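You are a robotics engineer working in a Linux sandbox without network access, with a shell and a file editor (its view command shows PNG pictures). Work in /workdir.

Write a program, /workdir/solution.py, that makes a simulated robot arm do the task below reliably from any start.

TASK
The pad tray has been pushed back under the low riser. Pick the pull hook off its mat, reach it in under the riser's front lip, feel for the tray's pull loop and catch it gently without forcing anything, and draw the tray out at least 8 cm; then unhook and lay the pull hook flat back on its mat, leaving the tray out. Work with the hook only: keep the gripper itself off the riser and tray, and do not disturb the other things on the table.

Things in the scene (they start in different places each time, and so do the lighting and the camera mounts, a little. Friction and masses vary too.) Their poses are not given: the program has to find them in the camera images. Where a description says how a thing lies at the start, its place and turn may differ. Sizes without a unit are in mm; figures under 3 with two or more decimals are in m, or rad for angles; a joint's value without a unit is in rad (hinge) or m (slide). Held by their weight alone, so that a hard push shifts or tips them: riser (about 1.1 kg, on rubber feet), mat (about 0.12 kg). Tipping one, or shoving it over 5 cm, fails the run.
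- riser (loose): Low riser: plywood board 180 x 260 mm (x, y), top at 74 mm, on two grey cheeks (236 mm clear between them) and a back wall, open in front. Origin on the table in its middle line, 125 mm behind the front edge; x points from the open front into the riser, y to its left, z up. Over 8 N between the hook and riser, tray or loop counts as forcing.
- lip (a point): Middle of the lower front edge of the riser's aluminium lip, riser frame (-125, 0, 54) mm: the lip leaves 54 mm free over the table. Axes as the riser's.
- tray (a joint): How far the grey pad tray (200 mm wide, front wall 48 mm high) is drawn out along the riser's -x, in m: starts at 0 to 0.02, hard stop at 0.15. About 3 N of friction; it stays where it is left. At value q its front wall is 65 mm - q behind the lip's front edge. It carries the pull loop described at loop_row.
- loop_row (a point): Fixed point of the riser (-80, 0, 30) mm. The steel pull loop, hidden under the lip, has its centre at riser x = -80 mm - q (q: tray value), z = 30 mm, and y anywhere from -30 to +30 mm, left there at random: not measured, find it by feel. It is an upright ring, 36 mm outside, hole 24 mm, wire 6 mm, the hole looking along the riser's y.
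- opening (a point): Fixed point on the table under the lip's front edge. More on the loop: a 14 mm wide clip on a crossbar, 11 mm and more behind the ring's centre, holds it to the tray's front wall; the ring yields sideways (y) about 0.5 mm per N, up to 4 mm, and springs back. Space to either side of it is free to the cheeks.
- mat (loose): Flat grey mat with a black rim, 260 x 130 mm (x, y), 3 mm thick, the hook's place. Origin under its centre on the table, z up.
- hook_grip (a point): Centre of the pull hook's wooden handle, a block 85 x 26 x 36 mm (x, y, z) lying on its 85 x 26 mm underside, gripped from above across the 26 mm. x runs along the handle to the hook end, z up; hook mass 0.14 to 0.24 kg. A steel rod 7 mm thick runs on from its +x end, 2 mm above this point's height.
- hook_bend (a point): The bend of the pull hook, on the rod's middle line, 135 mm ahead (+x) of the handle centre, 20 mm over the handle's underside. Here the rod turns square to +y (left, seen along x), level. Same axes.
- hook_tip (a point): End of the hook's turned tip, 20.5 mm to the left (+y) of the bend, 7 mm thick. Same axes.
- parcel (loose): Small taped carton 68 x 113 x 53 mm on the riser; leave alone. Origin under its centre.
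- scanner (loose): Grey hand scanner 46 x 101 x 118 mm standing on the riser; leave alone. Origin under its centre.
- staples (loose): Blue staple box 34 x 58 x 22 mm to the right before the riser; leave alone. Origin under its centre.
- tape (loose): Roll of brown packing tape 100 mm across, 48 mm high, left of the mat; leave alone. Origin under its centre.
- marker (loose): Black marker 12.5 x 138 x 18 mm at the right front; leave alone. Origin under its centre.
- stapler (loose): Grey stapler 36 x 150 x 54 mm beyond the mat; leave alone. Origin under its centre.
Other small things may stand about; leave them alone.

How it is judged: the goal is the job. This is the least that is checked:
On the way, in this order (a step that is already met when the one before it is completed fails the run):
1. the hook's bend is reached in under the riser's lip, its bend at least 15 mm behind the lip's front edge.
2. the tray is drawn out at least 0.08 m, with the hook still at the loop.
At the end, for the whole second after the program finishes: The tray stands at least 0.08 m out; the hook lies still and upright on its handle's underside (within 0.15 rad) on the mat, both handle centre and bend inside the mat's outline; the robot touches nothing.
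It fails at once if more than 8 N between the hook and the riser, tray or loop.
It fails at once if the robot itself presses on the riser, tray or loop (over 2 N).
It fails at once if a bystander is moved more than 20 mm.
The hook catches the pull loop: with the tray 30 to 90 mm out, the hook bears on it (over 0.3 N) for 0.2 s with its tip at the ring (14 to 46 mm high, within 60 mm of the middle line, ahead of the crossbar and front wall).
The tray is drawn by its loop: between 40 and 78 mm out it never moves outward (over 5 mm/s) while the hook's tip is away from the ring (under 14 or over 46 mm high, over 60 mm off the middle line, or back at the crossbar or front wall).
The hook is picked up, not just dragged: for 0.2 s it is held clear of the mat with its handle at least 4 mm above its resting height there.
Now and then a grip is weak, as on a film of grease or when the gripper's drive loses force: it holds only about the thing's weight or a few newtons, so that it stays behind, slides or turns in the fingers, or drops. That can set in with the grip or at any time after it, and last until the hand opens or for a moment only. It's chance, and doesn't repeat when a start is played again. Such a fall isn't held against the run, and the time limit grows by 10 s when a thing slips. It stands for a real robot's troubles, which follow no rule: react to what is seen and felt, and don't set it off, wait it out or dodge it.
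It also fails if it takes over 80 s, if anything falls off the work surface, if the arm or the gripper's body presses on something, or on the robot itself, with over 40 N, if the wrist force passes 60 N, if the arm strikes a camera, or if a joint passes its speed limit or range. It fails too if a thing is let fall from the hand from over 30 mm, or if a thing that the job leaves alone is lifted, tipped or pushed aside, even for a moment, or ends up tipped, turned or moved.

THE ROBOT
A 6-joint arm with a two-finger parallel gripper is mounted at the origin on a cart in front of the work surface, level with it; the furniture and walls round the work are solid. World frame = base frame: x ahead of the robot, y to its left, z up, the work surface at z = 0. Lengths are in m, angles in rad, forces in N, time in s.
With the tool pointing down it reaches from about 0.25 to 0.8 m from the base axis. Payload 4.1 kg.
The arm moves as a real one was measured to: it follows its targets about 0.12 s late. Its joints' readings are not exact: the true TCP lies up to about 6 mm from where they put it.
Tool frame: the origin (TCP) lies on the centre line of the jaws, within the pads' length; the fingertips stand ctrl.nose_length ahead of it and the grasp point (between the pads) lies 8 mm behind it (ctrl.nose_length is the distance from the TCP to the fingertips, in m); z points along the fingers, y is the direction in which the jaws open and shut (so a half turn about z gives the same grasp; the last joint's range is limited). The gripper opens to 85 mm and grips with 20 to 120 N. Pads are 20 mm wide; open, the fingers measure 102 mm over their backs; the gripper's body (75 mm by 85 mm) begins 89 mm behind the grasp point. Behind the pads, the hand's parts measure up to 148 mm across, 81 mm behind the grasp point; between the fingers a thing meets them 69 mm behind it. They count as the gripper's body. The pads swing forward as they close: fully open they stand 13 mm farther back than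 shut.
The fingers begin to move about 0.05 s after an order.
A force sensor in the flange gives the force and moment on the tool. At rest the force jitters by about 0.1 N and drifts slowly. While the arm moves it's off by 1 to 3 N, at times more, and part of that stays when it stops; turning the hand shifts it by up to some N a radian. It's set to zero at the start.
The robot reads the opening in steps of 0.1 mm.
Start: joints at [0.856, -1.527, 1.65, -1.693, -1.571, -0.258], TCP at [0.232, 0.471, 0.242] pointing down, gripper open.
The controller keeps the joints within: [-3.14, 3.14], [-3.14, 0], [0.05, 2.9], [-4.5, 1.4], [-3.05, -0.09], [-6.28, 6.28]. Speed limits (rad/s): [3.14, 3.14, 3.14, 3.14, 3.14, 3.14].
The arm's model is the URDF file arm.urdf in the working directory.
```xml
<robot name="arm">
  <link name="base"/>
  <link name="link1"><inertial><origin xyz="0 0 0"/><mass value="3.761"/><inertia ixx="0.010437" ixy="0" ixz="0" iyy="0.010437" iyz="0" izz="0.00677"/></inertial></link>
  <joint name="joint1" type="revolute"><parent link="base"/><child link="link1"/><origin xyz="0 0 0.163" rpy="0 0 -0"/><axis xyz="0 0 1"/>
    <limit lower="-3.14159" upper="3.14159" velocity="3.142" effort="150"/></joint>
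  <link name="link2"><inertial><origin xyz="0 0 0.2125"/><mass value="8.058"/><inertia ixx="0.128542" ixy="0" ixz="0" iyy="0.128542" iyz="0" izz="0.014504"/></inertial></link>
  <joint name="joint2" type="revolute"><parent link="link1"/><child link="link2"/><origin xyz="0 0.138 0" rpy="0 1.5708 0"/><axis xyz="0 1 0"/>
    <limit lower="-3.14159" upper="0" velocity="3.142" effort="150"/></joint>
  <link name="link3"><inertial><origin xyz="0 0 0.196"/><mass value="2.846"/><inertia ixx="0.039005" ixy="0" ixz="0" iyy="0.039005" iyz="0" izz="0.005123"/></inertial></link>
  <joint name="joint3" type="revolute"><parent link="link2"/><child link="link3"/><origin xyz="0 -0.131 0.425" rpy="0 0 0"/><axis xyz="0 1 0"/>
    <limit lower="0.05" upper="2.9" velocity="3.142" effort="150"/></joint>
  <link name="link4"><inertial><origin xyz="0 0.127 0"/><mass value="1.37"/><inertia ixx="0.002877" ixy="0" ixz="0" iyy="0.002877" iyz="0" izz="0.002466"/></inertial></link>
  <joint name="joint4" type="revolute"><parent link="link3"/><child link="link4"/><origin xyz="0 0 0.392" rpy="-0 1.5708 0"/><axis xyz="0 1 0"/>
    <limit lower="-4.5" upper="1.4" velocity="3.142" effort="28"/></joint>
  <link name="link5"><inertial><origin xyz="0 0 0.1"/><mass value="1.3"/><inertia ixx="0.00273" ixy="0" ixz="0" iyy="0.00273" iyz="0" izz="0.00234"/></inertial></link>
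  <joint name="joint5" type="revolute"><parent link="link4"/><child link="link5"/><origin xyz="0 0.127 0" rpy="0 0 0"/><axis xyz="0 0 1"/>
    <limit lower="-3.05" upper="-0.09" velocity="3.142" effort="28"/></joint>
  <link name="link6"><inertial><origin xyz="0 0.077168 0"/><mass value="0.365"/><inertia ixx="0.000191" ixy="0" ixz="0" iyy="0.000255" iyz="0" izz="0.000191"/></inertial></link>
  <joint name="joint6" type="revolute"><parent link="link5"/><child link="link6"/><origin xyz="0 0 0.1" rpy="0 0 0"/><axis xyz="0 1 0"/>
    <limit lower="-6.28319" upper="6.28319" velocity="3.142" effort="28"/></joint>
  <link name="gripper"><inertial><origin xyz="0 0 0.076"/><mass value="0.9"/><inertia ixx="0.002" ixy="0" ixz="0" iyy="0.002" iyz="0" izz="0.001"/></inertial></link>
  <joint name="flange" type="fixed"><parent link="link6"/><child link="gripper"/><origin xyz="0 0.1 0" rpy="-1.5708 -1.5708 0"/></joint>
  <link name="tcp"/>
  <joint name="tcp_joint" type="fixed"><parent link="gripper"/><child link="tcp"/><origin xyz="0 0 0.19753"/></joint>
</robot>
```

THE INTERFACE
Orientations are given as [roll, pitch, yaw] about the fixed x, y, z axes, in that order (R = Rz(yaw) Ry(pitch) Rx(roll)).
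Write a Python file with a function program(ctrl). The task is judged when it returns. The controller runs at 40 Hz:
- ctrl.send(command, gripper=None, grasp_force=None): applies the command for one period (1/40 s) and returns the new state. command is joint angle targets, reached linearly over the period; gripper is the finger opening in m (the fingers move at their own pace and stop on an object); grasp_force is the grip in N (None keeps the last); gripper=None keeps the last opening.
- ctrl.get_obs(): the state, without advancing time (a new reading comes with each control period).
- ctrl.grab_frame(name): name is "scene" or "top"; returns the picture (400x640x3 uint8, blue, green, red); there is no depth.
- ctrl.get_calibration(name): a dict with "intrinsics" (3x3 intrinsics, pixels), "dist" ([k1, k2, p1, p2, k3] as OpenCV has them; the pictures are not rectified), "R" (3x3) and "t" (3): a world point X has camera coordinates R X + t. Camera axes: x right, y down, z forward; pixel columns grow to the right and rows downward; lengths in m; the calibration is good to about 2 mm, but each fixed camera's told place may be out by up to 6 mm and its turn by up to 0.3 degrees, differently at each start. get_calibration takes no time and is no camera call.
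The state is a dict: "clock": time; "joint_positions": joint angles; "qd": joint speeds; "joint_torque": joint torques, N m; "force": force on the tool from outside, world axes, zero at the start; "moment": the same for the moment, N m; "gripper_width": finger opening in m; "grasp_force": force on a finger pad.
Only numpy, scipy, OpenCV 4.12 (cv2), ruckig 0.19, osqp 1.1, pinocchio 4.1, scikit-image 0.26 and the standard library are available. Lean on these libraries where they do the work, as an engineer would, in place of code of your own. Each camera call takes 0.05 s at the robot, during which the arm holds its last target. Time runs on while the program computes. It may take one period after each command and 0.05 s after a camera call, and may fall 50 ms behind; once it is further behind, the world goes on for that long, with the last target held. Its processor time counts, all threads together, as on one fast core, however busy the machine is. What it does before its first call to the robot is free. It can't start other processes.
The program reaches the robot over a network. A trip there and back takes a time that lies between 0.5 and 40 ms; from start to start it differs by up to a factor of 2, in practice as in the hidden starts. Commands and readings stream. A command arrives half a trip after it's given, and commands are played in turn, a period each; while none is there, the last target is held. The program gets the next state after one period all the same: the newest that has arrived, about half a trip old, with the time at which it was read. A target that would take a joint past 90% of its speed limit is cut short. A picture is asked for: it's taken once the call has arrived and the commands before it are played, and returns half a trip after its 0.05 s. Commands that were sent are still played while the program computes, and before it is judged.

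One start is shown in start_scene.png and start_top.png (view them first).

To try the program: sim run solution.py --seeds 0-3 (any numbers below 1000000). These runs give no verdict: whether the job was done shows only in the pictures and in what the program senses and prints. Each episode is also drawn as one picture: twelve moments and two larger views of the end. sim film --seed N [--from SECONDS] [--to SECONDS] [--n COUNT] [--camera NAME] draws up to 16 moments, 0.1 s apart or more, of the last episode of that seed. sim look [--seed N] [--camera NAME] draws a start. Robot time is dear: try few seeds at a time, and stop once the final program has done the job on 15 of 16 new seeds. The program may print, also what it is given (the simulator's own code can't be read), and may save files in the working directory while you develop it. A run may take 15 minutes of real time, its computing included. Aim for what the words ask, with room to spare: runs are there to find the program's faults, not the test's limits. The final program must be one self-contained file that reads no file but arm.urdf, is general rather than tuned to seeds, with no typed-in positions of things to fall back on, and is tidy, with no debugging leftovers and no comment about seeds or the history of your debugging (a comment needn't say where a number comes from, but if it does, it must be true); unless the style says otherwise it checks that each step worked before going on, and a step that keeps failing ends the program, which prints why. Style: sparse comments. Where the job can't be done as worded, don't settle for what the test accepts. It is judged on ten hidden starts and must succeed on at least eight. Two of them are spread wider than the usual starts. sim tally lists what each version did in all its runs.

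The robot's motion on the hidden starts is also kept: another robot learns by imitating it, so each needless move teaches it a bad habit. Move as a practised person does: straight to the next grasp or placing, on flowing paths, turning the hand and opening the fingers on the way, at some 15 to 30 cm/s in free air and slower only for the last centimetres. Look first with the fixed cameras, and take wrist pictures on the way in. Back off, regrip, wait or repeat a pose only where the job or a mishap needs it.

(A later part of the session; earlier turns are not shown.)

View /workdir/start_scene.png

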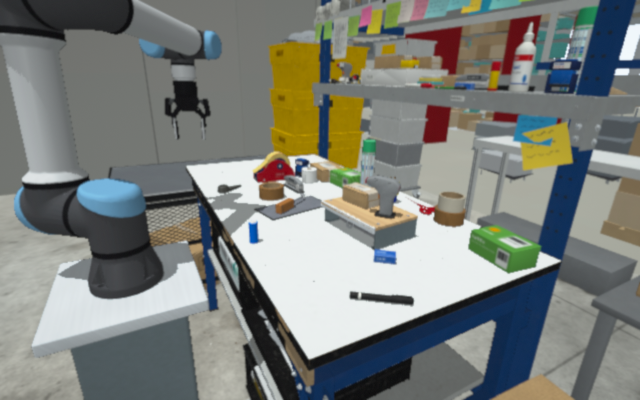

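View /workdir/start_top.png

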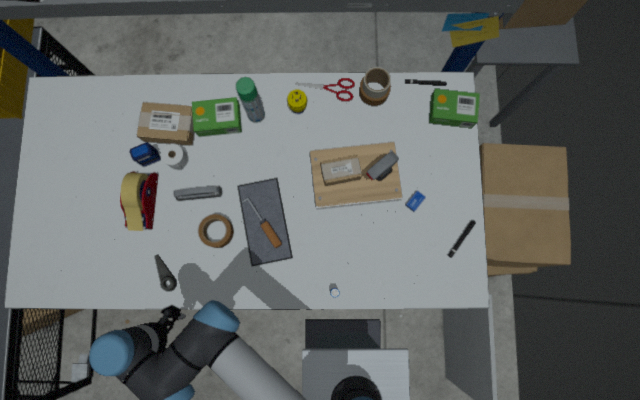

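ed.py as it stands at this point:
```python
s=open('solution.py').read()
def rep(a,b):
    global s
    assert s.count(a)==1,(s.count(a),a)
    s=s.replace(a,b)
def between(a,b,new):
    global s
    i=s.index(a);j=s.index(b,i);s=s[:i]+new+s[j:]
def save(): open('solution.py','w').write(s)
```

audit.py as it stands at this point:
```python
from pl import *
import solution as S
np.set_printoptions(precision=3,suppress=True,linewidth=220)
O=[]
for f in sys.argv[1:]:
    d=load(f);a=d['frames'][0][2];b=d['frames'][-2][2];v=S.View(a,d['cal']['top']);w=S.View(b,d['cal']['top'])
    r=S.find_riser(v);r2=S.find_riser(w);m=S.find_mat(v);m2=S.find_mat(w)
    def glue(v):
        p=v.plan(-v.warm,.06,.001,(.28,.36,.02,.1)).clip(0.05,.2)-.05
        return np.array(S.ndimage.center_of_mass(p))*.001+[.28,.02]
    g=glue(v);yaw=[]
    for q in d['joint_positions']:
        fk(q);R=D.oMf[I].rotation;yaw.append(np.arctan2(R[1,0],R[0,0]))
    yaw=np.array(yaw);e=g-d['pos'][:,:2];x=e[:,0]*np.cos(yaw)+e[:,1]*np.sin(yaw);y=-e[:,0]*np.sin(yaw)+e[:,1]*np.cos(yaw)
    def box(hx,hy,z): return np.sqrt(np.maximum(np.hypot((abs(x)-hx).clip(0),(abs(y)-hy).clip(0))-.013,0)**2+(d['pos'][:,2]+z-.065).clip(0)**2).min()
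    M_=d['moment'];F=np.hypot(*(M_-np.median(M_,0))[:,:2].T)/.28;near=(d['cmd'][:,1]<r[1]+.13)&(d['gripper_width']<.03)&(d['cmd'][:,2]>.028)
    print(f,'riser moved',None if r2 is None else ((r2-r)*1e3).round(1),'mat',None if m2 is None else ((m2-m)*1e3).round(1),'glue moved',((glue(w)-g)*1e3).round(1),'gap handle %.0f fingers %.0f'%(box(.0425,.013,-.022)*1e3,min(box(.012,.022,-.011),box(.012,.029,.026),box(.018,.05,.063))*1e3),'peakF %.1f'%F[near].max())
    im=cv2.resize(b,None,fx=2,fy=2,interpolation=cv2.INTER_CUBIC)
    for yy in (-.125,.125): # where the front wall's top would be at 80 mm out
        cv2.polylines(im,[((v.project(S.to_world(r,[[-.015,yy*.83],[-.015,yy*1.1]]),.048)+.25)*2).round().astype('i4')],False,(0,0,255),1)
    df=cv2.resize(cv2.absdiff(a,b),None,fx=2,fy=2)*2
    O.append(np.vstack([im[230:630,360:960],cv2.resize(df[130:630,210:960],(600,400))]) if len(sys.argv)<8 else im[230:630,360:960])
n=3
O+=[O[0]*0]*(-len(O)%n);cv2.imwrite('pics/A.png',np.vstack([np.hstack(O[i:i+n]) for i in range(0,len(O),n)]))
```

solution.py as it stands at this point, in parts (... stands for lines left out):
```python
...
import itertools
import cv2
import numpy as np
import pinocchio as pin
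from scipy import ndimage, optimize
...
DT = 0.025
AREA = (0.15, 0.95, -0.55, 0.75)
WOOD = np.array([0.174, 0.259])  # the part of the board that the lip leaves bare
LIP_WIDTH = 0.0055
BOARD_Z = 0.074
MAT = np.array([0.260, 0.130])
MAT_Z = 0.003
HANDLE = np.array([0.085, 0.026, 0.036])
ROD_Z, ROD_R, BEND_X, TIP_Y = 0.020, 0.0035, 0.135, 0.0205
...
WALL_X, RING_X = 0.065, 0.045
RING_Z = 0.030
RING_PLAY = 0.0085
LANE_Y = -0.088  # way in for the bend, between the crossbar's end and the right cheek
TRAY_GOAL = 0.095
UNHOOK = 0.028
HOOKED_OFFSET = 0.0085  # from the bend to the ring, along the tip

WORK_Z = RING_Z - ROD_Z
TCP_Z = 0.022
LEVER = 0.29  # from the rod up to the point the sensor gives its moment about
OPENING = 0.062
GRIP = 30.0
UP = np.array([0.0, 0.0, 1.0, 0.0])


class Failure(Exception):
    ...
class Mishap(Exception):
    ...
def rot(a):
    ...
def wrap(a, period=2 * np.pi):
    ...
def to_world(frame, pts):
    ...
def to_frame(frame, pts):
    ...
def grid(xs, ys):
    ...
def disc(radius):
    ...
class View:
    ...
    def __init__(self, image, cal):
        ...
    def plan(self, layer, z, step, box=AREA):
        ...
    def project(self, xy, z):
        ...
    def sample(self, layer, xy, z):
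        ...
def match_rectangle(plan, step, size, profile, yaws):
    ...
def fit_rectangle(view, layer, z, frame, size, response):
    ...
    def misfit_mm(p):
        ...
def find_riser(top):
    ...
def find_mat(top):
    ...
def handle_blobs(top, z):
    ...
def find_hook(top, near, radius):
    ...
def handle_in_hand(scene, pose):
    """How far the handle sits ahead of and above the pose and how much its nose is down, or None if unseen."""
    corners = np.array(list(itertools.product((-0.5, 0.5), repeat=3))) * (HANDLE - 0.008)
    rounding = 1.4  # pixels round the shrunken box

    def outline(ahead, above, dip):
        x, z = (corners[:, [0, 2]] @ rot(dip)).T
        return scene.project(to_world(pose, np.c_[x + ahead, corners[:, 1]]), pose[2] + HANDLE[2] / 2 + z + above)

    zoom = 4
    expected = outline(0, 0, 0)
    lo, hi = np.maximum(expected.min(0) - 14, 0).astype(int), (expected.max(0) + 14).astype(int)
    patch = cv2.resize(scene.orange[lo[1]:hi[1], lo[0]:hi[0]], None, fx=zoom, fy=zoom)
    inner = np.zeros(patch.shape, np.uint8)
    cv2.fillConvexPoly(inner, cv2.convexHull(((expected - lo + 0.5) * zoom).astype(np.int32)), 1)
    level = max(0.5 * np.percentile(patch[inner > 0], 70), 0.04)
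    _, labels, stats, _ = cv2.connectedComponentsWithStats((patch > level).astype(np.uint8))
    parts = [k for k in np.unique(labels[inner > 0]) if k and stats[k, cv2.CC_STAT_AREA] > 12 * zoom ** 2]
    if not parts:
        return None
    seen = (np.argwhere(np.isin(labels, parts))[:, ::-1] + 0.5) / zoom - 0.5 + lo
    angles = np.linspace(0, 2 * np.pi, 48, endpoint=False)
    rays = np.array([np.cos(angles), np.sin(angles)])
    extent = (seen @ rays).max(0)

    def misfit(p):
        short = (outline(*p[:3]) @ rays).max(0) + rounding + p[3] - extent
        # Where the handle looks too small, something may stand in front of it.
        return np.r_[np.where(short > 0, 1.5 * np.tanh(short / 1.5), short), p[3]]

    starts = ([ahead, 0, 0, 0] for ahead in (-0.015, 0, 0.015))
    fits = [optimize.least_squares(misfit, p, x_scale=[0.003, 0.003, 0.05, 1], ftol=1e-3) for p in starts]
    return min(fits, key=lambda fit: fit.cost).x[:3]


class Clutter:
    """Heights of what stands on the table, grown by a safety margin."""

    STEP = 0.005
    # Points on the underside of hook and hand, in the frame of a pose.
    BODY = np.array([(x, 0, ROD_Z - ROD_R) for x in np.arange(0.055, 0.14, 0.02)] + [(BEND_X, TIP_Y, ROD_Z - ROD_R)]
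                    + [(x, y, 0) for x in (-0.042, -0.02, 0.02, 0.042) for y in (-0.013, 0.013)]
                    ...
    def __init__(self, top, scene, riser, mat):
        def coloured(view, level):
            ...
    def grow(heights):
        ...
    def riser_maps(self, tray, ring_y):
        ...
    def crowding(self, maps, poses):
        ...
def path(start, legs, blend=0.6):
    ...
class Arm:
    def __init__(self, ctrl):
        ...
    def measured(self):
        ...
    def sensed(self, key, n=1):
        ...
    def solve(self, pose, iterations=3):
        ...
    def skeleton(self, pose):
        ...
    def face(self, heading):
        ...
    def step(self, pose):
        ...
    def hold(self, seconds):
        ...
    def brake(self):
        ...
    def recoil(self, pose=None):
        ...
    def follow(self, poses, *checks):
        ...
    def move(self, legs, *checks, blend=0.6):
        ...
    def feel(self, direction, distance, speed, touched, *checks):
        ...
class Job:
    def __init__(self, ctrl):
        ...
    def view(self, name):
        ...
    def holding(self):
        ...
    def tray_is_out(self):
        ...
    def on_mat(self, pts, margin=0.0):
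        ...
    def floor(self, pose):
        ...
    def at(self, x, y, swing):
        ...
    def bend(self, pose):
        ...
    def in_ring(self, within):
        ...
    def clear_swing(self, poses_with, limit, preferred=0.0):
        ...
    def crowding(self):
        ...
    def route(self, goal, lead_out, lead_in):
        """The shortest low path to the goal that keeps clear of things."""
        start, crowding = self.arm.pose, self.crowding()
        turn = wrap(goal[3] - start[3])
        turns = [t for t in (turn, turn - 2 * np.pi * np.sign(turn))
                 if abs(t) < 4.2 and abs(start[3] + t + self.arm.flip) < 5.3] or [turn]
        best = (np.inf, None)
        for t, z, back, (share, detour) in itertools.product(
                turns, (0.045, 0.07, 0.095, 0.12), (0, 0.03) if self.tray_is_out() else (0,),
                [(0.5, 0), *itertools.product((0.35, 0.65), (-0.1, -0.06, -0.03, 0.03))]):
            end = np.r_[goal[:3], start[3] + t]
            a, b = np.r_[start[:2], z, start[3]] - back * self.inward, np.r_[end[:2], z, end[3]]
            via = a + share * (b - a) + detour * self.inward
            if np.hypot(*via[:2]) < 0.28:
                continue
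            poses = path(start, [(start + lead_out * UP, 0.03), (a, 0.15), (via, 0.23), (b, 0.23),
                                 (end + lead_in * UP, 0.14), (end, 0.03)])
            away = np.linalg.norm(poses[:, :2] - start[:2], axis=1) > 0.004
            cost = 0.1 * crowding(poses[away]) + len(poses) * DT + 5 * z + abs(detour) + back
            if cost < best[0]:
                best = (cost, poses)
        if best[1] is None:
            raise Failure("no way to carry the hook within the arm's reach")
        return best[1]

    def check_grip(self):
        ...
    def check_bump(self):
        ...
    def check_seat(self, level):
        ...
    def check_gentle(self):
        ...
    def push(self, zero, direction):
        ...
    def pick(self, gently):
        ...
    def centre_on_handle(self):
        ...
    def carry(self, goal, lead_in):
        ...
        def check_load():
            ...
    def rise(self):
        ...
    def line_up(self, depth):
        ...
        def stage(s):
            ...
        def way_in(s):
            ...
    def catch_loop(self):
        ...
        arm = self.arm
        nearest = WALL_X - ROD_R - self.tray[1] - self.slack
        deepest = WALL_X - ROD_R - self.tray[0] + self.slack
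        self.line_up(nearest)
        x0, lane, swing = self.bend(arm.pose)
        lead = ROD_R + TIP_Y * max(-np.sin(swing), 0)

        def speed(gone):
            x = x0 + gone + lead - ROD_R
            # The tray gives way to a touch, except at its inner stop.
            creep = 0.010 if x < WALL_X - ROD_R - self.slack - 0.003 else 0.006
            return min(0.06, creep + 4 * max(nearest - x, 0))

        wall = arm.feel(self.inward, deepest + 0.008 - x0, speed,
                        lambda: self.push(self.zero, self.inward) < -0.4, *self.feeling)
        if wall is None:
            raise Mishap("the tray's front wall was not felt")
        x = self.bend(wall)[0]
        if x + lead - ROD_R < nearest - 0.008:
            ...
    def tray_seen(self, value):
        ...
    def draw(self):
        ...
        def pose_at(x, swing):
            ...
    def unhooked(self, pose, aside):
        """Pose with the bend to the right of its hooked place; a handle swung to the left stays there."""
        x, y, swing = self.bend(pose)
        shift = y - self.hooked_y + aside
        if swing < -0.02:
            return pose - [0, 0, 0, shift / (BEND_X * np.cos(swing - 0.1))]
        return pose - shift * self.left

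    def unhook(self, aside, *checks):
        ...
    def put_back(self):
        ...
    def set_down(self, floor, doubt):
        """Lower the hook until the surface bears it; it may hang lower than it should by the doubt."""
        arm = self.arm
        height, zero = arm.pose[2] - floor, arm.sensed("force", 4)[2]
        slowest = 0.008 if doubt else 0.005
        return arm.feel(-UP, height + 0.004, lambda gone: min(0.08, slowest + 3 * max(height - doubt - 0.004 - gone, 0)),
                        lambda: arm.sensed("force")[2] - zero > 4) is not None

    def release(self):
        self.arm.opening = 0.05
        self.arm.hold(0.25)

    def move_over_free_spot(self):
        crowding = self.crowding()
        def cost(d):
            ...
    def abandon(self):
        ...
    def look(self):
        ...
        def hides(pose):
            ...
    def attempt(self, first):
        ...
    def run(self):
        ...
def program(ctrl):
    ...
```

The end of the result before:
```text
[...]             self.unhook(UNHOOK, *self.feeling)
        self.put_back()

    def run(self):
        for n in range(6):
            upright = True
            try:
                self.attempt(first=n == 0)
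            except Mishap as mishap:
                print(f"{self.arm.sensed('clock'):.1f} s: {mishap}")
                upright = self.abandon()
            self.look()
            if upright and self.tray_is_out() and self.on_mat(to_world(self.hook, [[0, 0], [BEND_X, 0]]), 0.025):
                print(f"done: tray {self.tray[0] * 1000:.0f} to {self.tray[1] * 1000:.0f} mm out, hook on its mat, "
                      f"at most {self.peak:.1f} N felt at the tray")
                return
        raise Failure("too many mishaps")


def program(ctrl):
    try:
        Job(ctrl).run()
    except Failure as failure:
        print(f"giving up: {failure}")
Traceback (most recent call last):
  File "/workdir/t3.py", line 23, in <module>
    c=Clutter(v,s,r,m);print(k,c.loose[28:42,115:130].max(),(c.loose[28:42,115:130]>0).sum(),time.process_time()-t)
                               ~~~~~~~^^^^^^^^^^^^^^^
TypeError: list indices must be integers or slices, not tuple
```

```bash
cd /workdir; python3 - <<'E'
from ed import *
between("        slowest = 0.008","    def release",'''
        def speed(gone):
            return min(0.08, (0.008 if doubt else 0.005) + 3 * max(height - doubt - 0.004 - gone, 0))

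        return arm.feel(-UP, height + 0.004, speed, lambda: arm.sensed("force")[2] - zero > 4) is not None

''')
rep("        x, y, swing = self.bend(pose)\n        shift","        _, y, swing = self.bend(pose)\n        shift")
save()
E
cat > ends.py <<'E'
import sys,cv2,numpy as np,re
O=[]
for s,f in re.findall(r'seed (\d+) drawn, picture: (\S+)',open(sys.argv[1]).read()):
    im=cv2.imread(f);a=im[675+50:675+350,110:500];b=im[675+150:675+300,600+160:600+460]
    o=np.vstack([a,cv2.resize(b,(390,195))]);cv2.putText(o,s,(5,20),0,.7,(0,0,255),2);O.append(cv2.resize(o,None,fx=1.25,fy=1.25))
O+=[O[0]*0]*(-len(O)%4);cv2.imwrite('pics/A.png',np.vstack([np.hstack(O[i:i+4]) for i in range(0,len(O),4)]))
E
sim run solution.py --seeds 3000-3007 | tee b1.txt; python3 ends.py b1.txt
```

View /workdir/pics/A.png

```text
seed 3000: ran (38.02 s, 0.07 s of it while the program computed)
  peaks (forces smoothed over 0.04 s; joint_speed as a share of its limit): {'wrist_N': 11.01, 'joint_speed': 0.17}
  printed:
    3.7 s: the hook is slipping from the fingers
    10.1 s: the hook is slipping from the fingers
    done: tray 95 to 101 mm out, hook on its mat, at most 3.6 N felt at the tray
seed 3001: ran (25.18 s, 0.07 s of it while the program computed)
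  peaks (forces smoothed over 0.04 s; joint_speed as a share of its limit): {'wrist_N': 10.27, 'joint_speed': 0.2}
  printed:
    done: tray 95 to 105 mm out, hook on its mat, at most 3.5 N felt at the tray
seed 3002: ran (29.12 s, 0.07 s of it while the program computed)
  peaks (forces smoothed over 0.04 s; joint_speed as a share of its limit): {'wrist_N': 6.6, 'joint_speed': 0.37}
  printed:
    done: tray 95 to 108 mm out, hook on its mat, at most 3.6 N felt at the tray
seed 3003: ran (26.99 s, 0.07 s of it while the program computed)
  peaks (forces smoothed over 0.04 s; joint_speed as a share of its limit): {'wrist_N': 9.54, 'joint_speed': 0.4}
  printed:
    done: tray 95 to 108 mm out, hook on its mat, at most 4.0 N felt at the tray
seed 3004: ran (27.15 s, 0.07 s of it while the program computed)
  peaks (forces smoothed over 0.04 s; joint_speed as a share of its limit): {'wrist_N': 6.52, 'joint_speed': 0.55}
  printed:
    done: tray 94 to 114 mm out, hook on its mat, at most 3.6 N felt at the tray
seed 3005: ran (23.63 s, 0.07 s of it while the program computed)
  peaks (forces smoothed over 0.04 s; joint_speed as a share of its limit): {'wrist_N': 10.34, 'joint_speed': 0.21}
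  printed:
    done: tray 95 to 106 mm out, hook on its mat, at most 3.4 N felt at the tray
seed 3006: ran (26.02 s, 0.07 s of it while the program computed)
  peaks (forces smoothed over 0.04 s; joint_speed as a share of its limit): {'wrist_N': 7.53, 'joint_speed': 0.19}
  printed:
    done: tray 95 to 112 mm out, hook on its mat, at most 3.3 N felt at the tray
seed 3007: ran (29.81 s, 0.07 s of it while the program computed)
  peaks (forces smoothed over 0.04 s; joint_speed as a share of its limit): {'wrist_N': 7.26, 'joint_speed': 0.34}
  printed:
    done: tray 95 to 115 mm out, hook on its mat, at most 3.5 N felt at the tray
seed 3000 drawn, picture: /workdir/pics/film_44_3000.png
seed 3001 drawn, picture: /workdir/pics/film_44_3001.png
seed 3002 drawn, picture: /workdir/pics/film_44_3002.png
seed 3003 drawn, picture: /workdir/pics/film_44_3003.png
seed 3004 drawn, picture: /workdir/pics/film_44_3004.png
seed 3005 drawn, picture: /workdir/pics/film_44_3005.png
seed 3006 drawn, picture: /workdir/pics/film_44_3006.png
seed 3007 drawn, picture: /workdir/pics/film_44_3007.png
8 run
```

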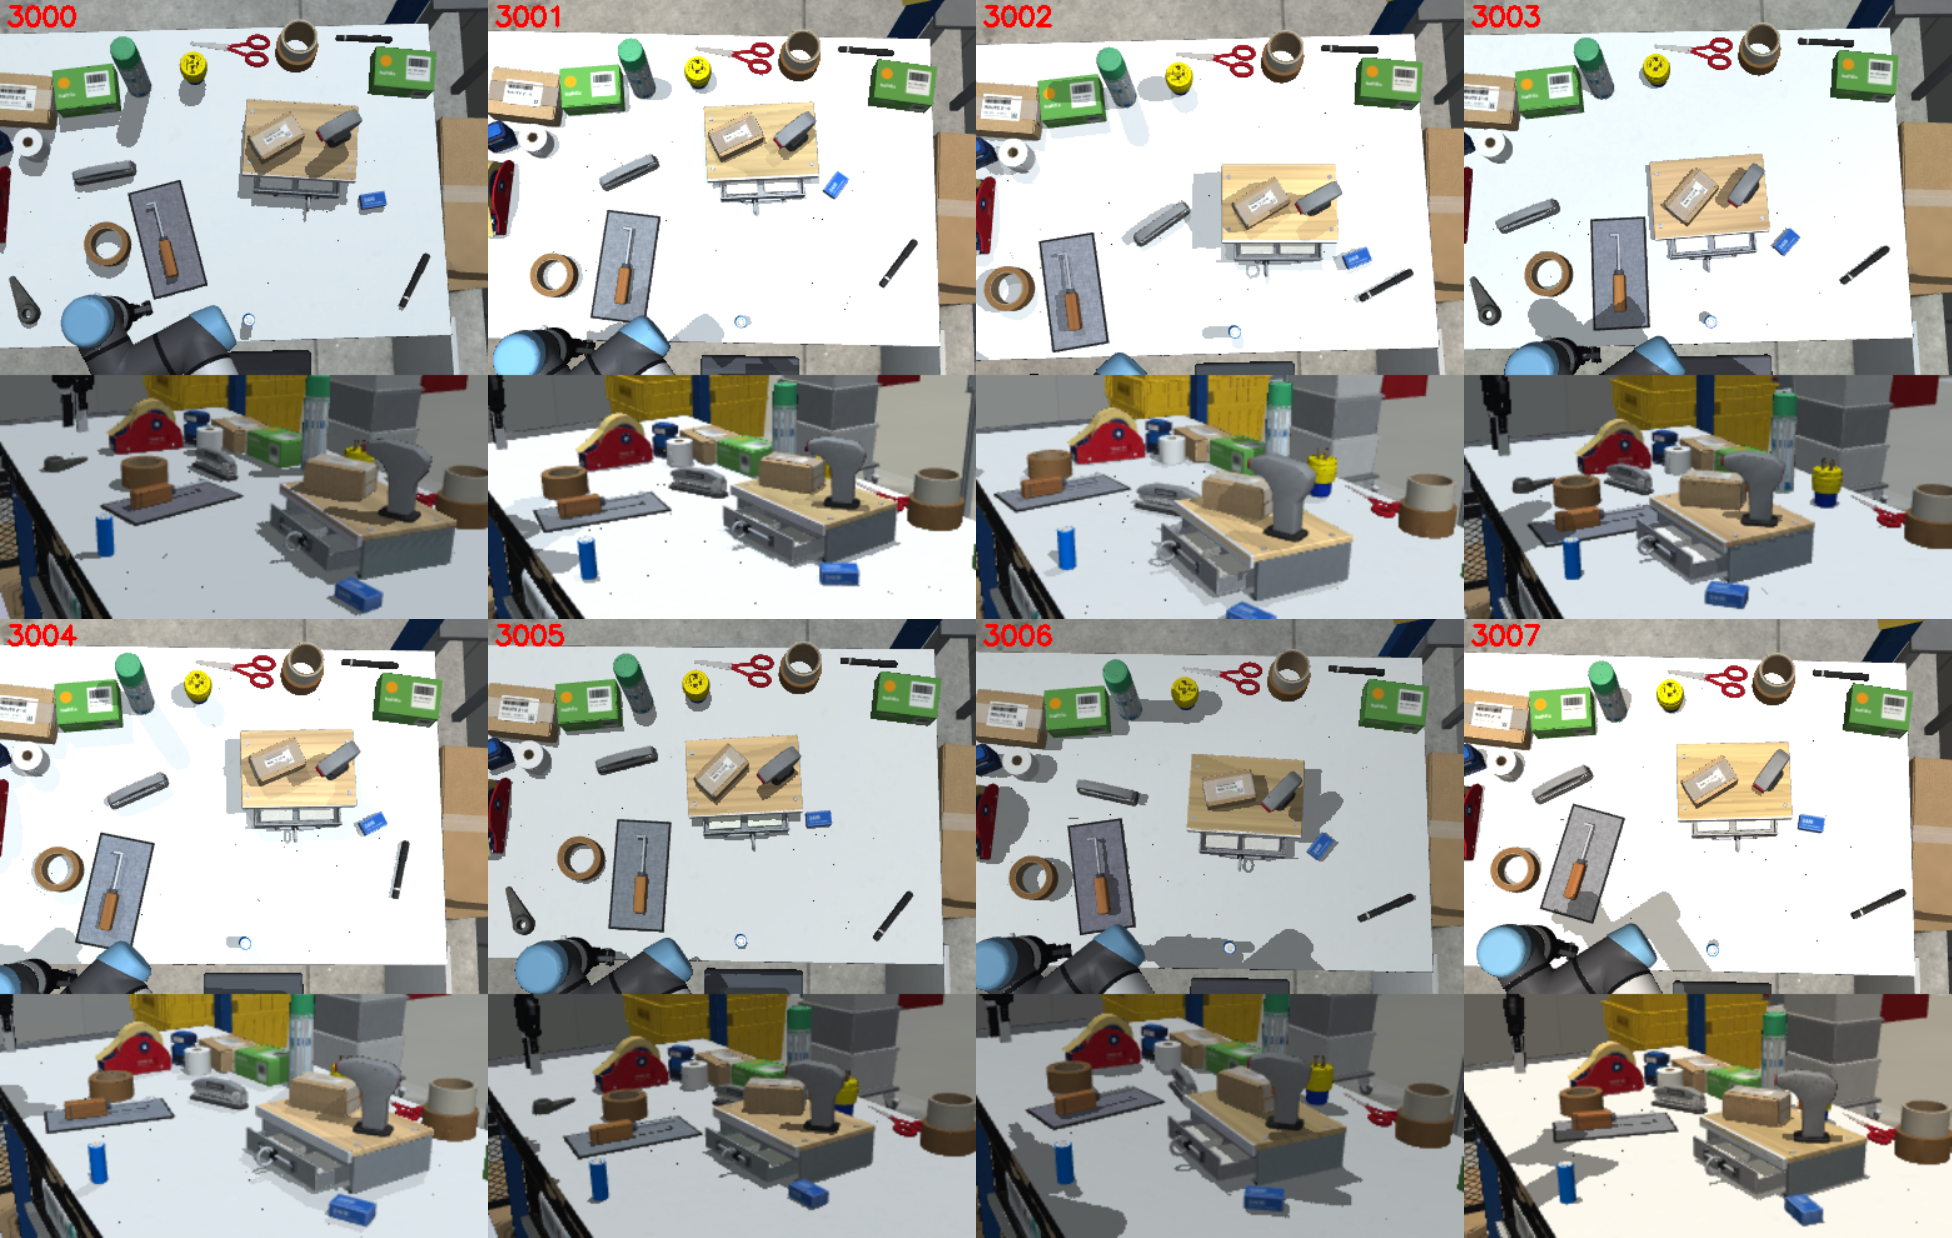

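```bash
cd /workdir; python3 - <<'E'
from ed import *
rep("turns, (0.045, 0.07, 0.095, 0.12),","turns, CARRY_HEIGHTS,")
rep("TCP_Z = 0.022\n","CARRY_HEIGHTS = (0.065, 0.095, 0.12)  # even the lowest clears the stapler, which is too grey to be seen as clutter\nTCP_Z = 0.022\n")
rep('"""Heights of what stands on the table, grown by a safety margin."""','"""Heights of the coloured things on the table, grown by a series of safety margins."""')
save()
E
python3 mock.py 3 60 | tail -1; sim run solution.py --seeds 4000-4007 | tee b1.txt | grep -v drawn; python3 ends.py b1.txt
```

View /workdir/pics/A.png

```text
gap quantiles [0.005 0.01  0.019 0.022 0.025] max qd,q6,q3 [2.007 4.235 2.564]
seed 4000: ran (27.54 s, 0.07 s of it while the program computed)
  peaks (forces smoothed over 0.04 s; joint_speed as a share of its limit): {'wrist_N': 13.28, 'joint_speed': 0.57}
  printed:
    done: tray 95 to 108 mm out, hook on its mat, at most 3.5 N felt at the tray
seed 4001: ran (22.84 s, 0.07 s of it while the program computed)
  peaks (forces smoothed over 0.04 s; joint_speed as a share of its limit): {'wrist_N': 7.77, 'joint_speed': 0.32}
  printed:
    done: tray 95 to 103 mm out, hook on its mat, at most 4.3 N felt at the tray
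seed 4002: ran (28.72 s, 0.07 s of it while the program computed)
  peaks (forces smoothed over 0.04 s; joint_speed as a share of its limit): {'wrist_N': 8.9, 'joint_speed': 0.61}
  printed:
    done: tray 95 to 115 mm out, hook on its mat, at most 3.7 N felt at the tray
seed 4003: ran (31.22 s, 0.07 s of it while the program computed)
  peaks (forces smoothed over 0.04 s; joint_speed as a share of its limit): {'wrist_N': 9.75, 'joint_speed': 0.6}
  printed:
    done: tray 94 to 106 mm out, hook on its mat, at most 3.6 N felt at the tray
seed 4004: ran (27.2 s, 0.06 s of it while the program computed)
  peaks (forces smoothed over 0.04 s; joint_speed as a share of its limit): {'wrist_N': 8.08, 'joint_speed': 0.57}
  printed:
    done: tray 95 to 115 mm out, hook on its mat, at most 3.6 N felt at the tray
seed 4005: ran (26.93 s, 0.07 s of it while the program computed)
  peaks (forces smoothed over 0.04 s; joint_speed as a share of its limit): {'wrist_N': 9.51, 'joint_speed': 0.18}
  printed:
    done: tray 95 to 112 mm out, hook on its mat, at most 3.3 N felt at the tray
seed 4006: ran (26.96 s, 0.06 s of it while the program computed)
  peaks (forces smoothed over 0.04 s; joint_speed as a share of its limit): {'wrist_N': 12.59, 'joint_speed': 0.3}
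  printed:
    done: tray 95 to 104 mm out, hook on its mat, at most 3.5 N felt at the tray
seed 4007: ran (24.41 s, 0.07 s of it while the program computed)
  peaks (forces smoothed over 0.04 s; joint_speed as a share of its limit): {'wrist_N': 10.23, 'joint_speed': 0.24}
  printed:
    done: tray 95 to 109 mm out, hook on its mat, at most 3.5 N felt at the tray
8 run
```

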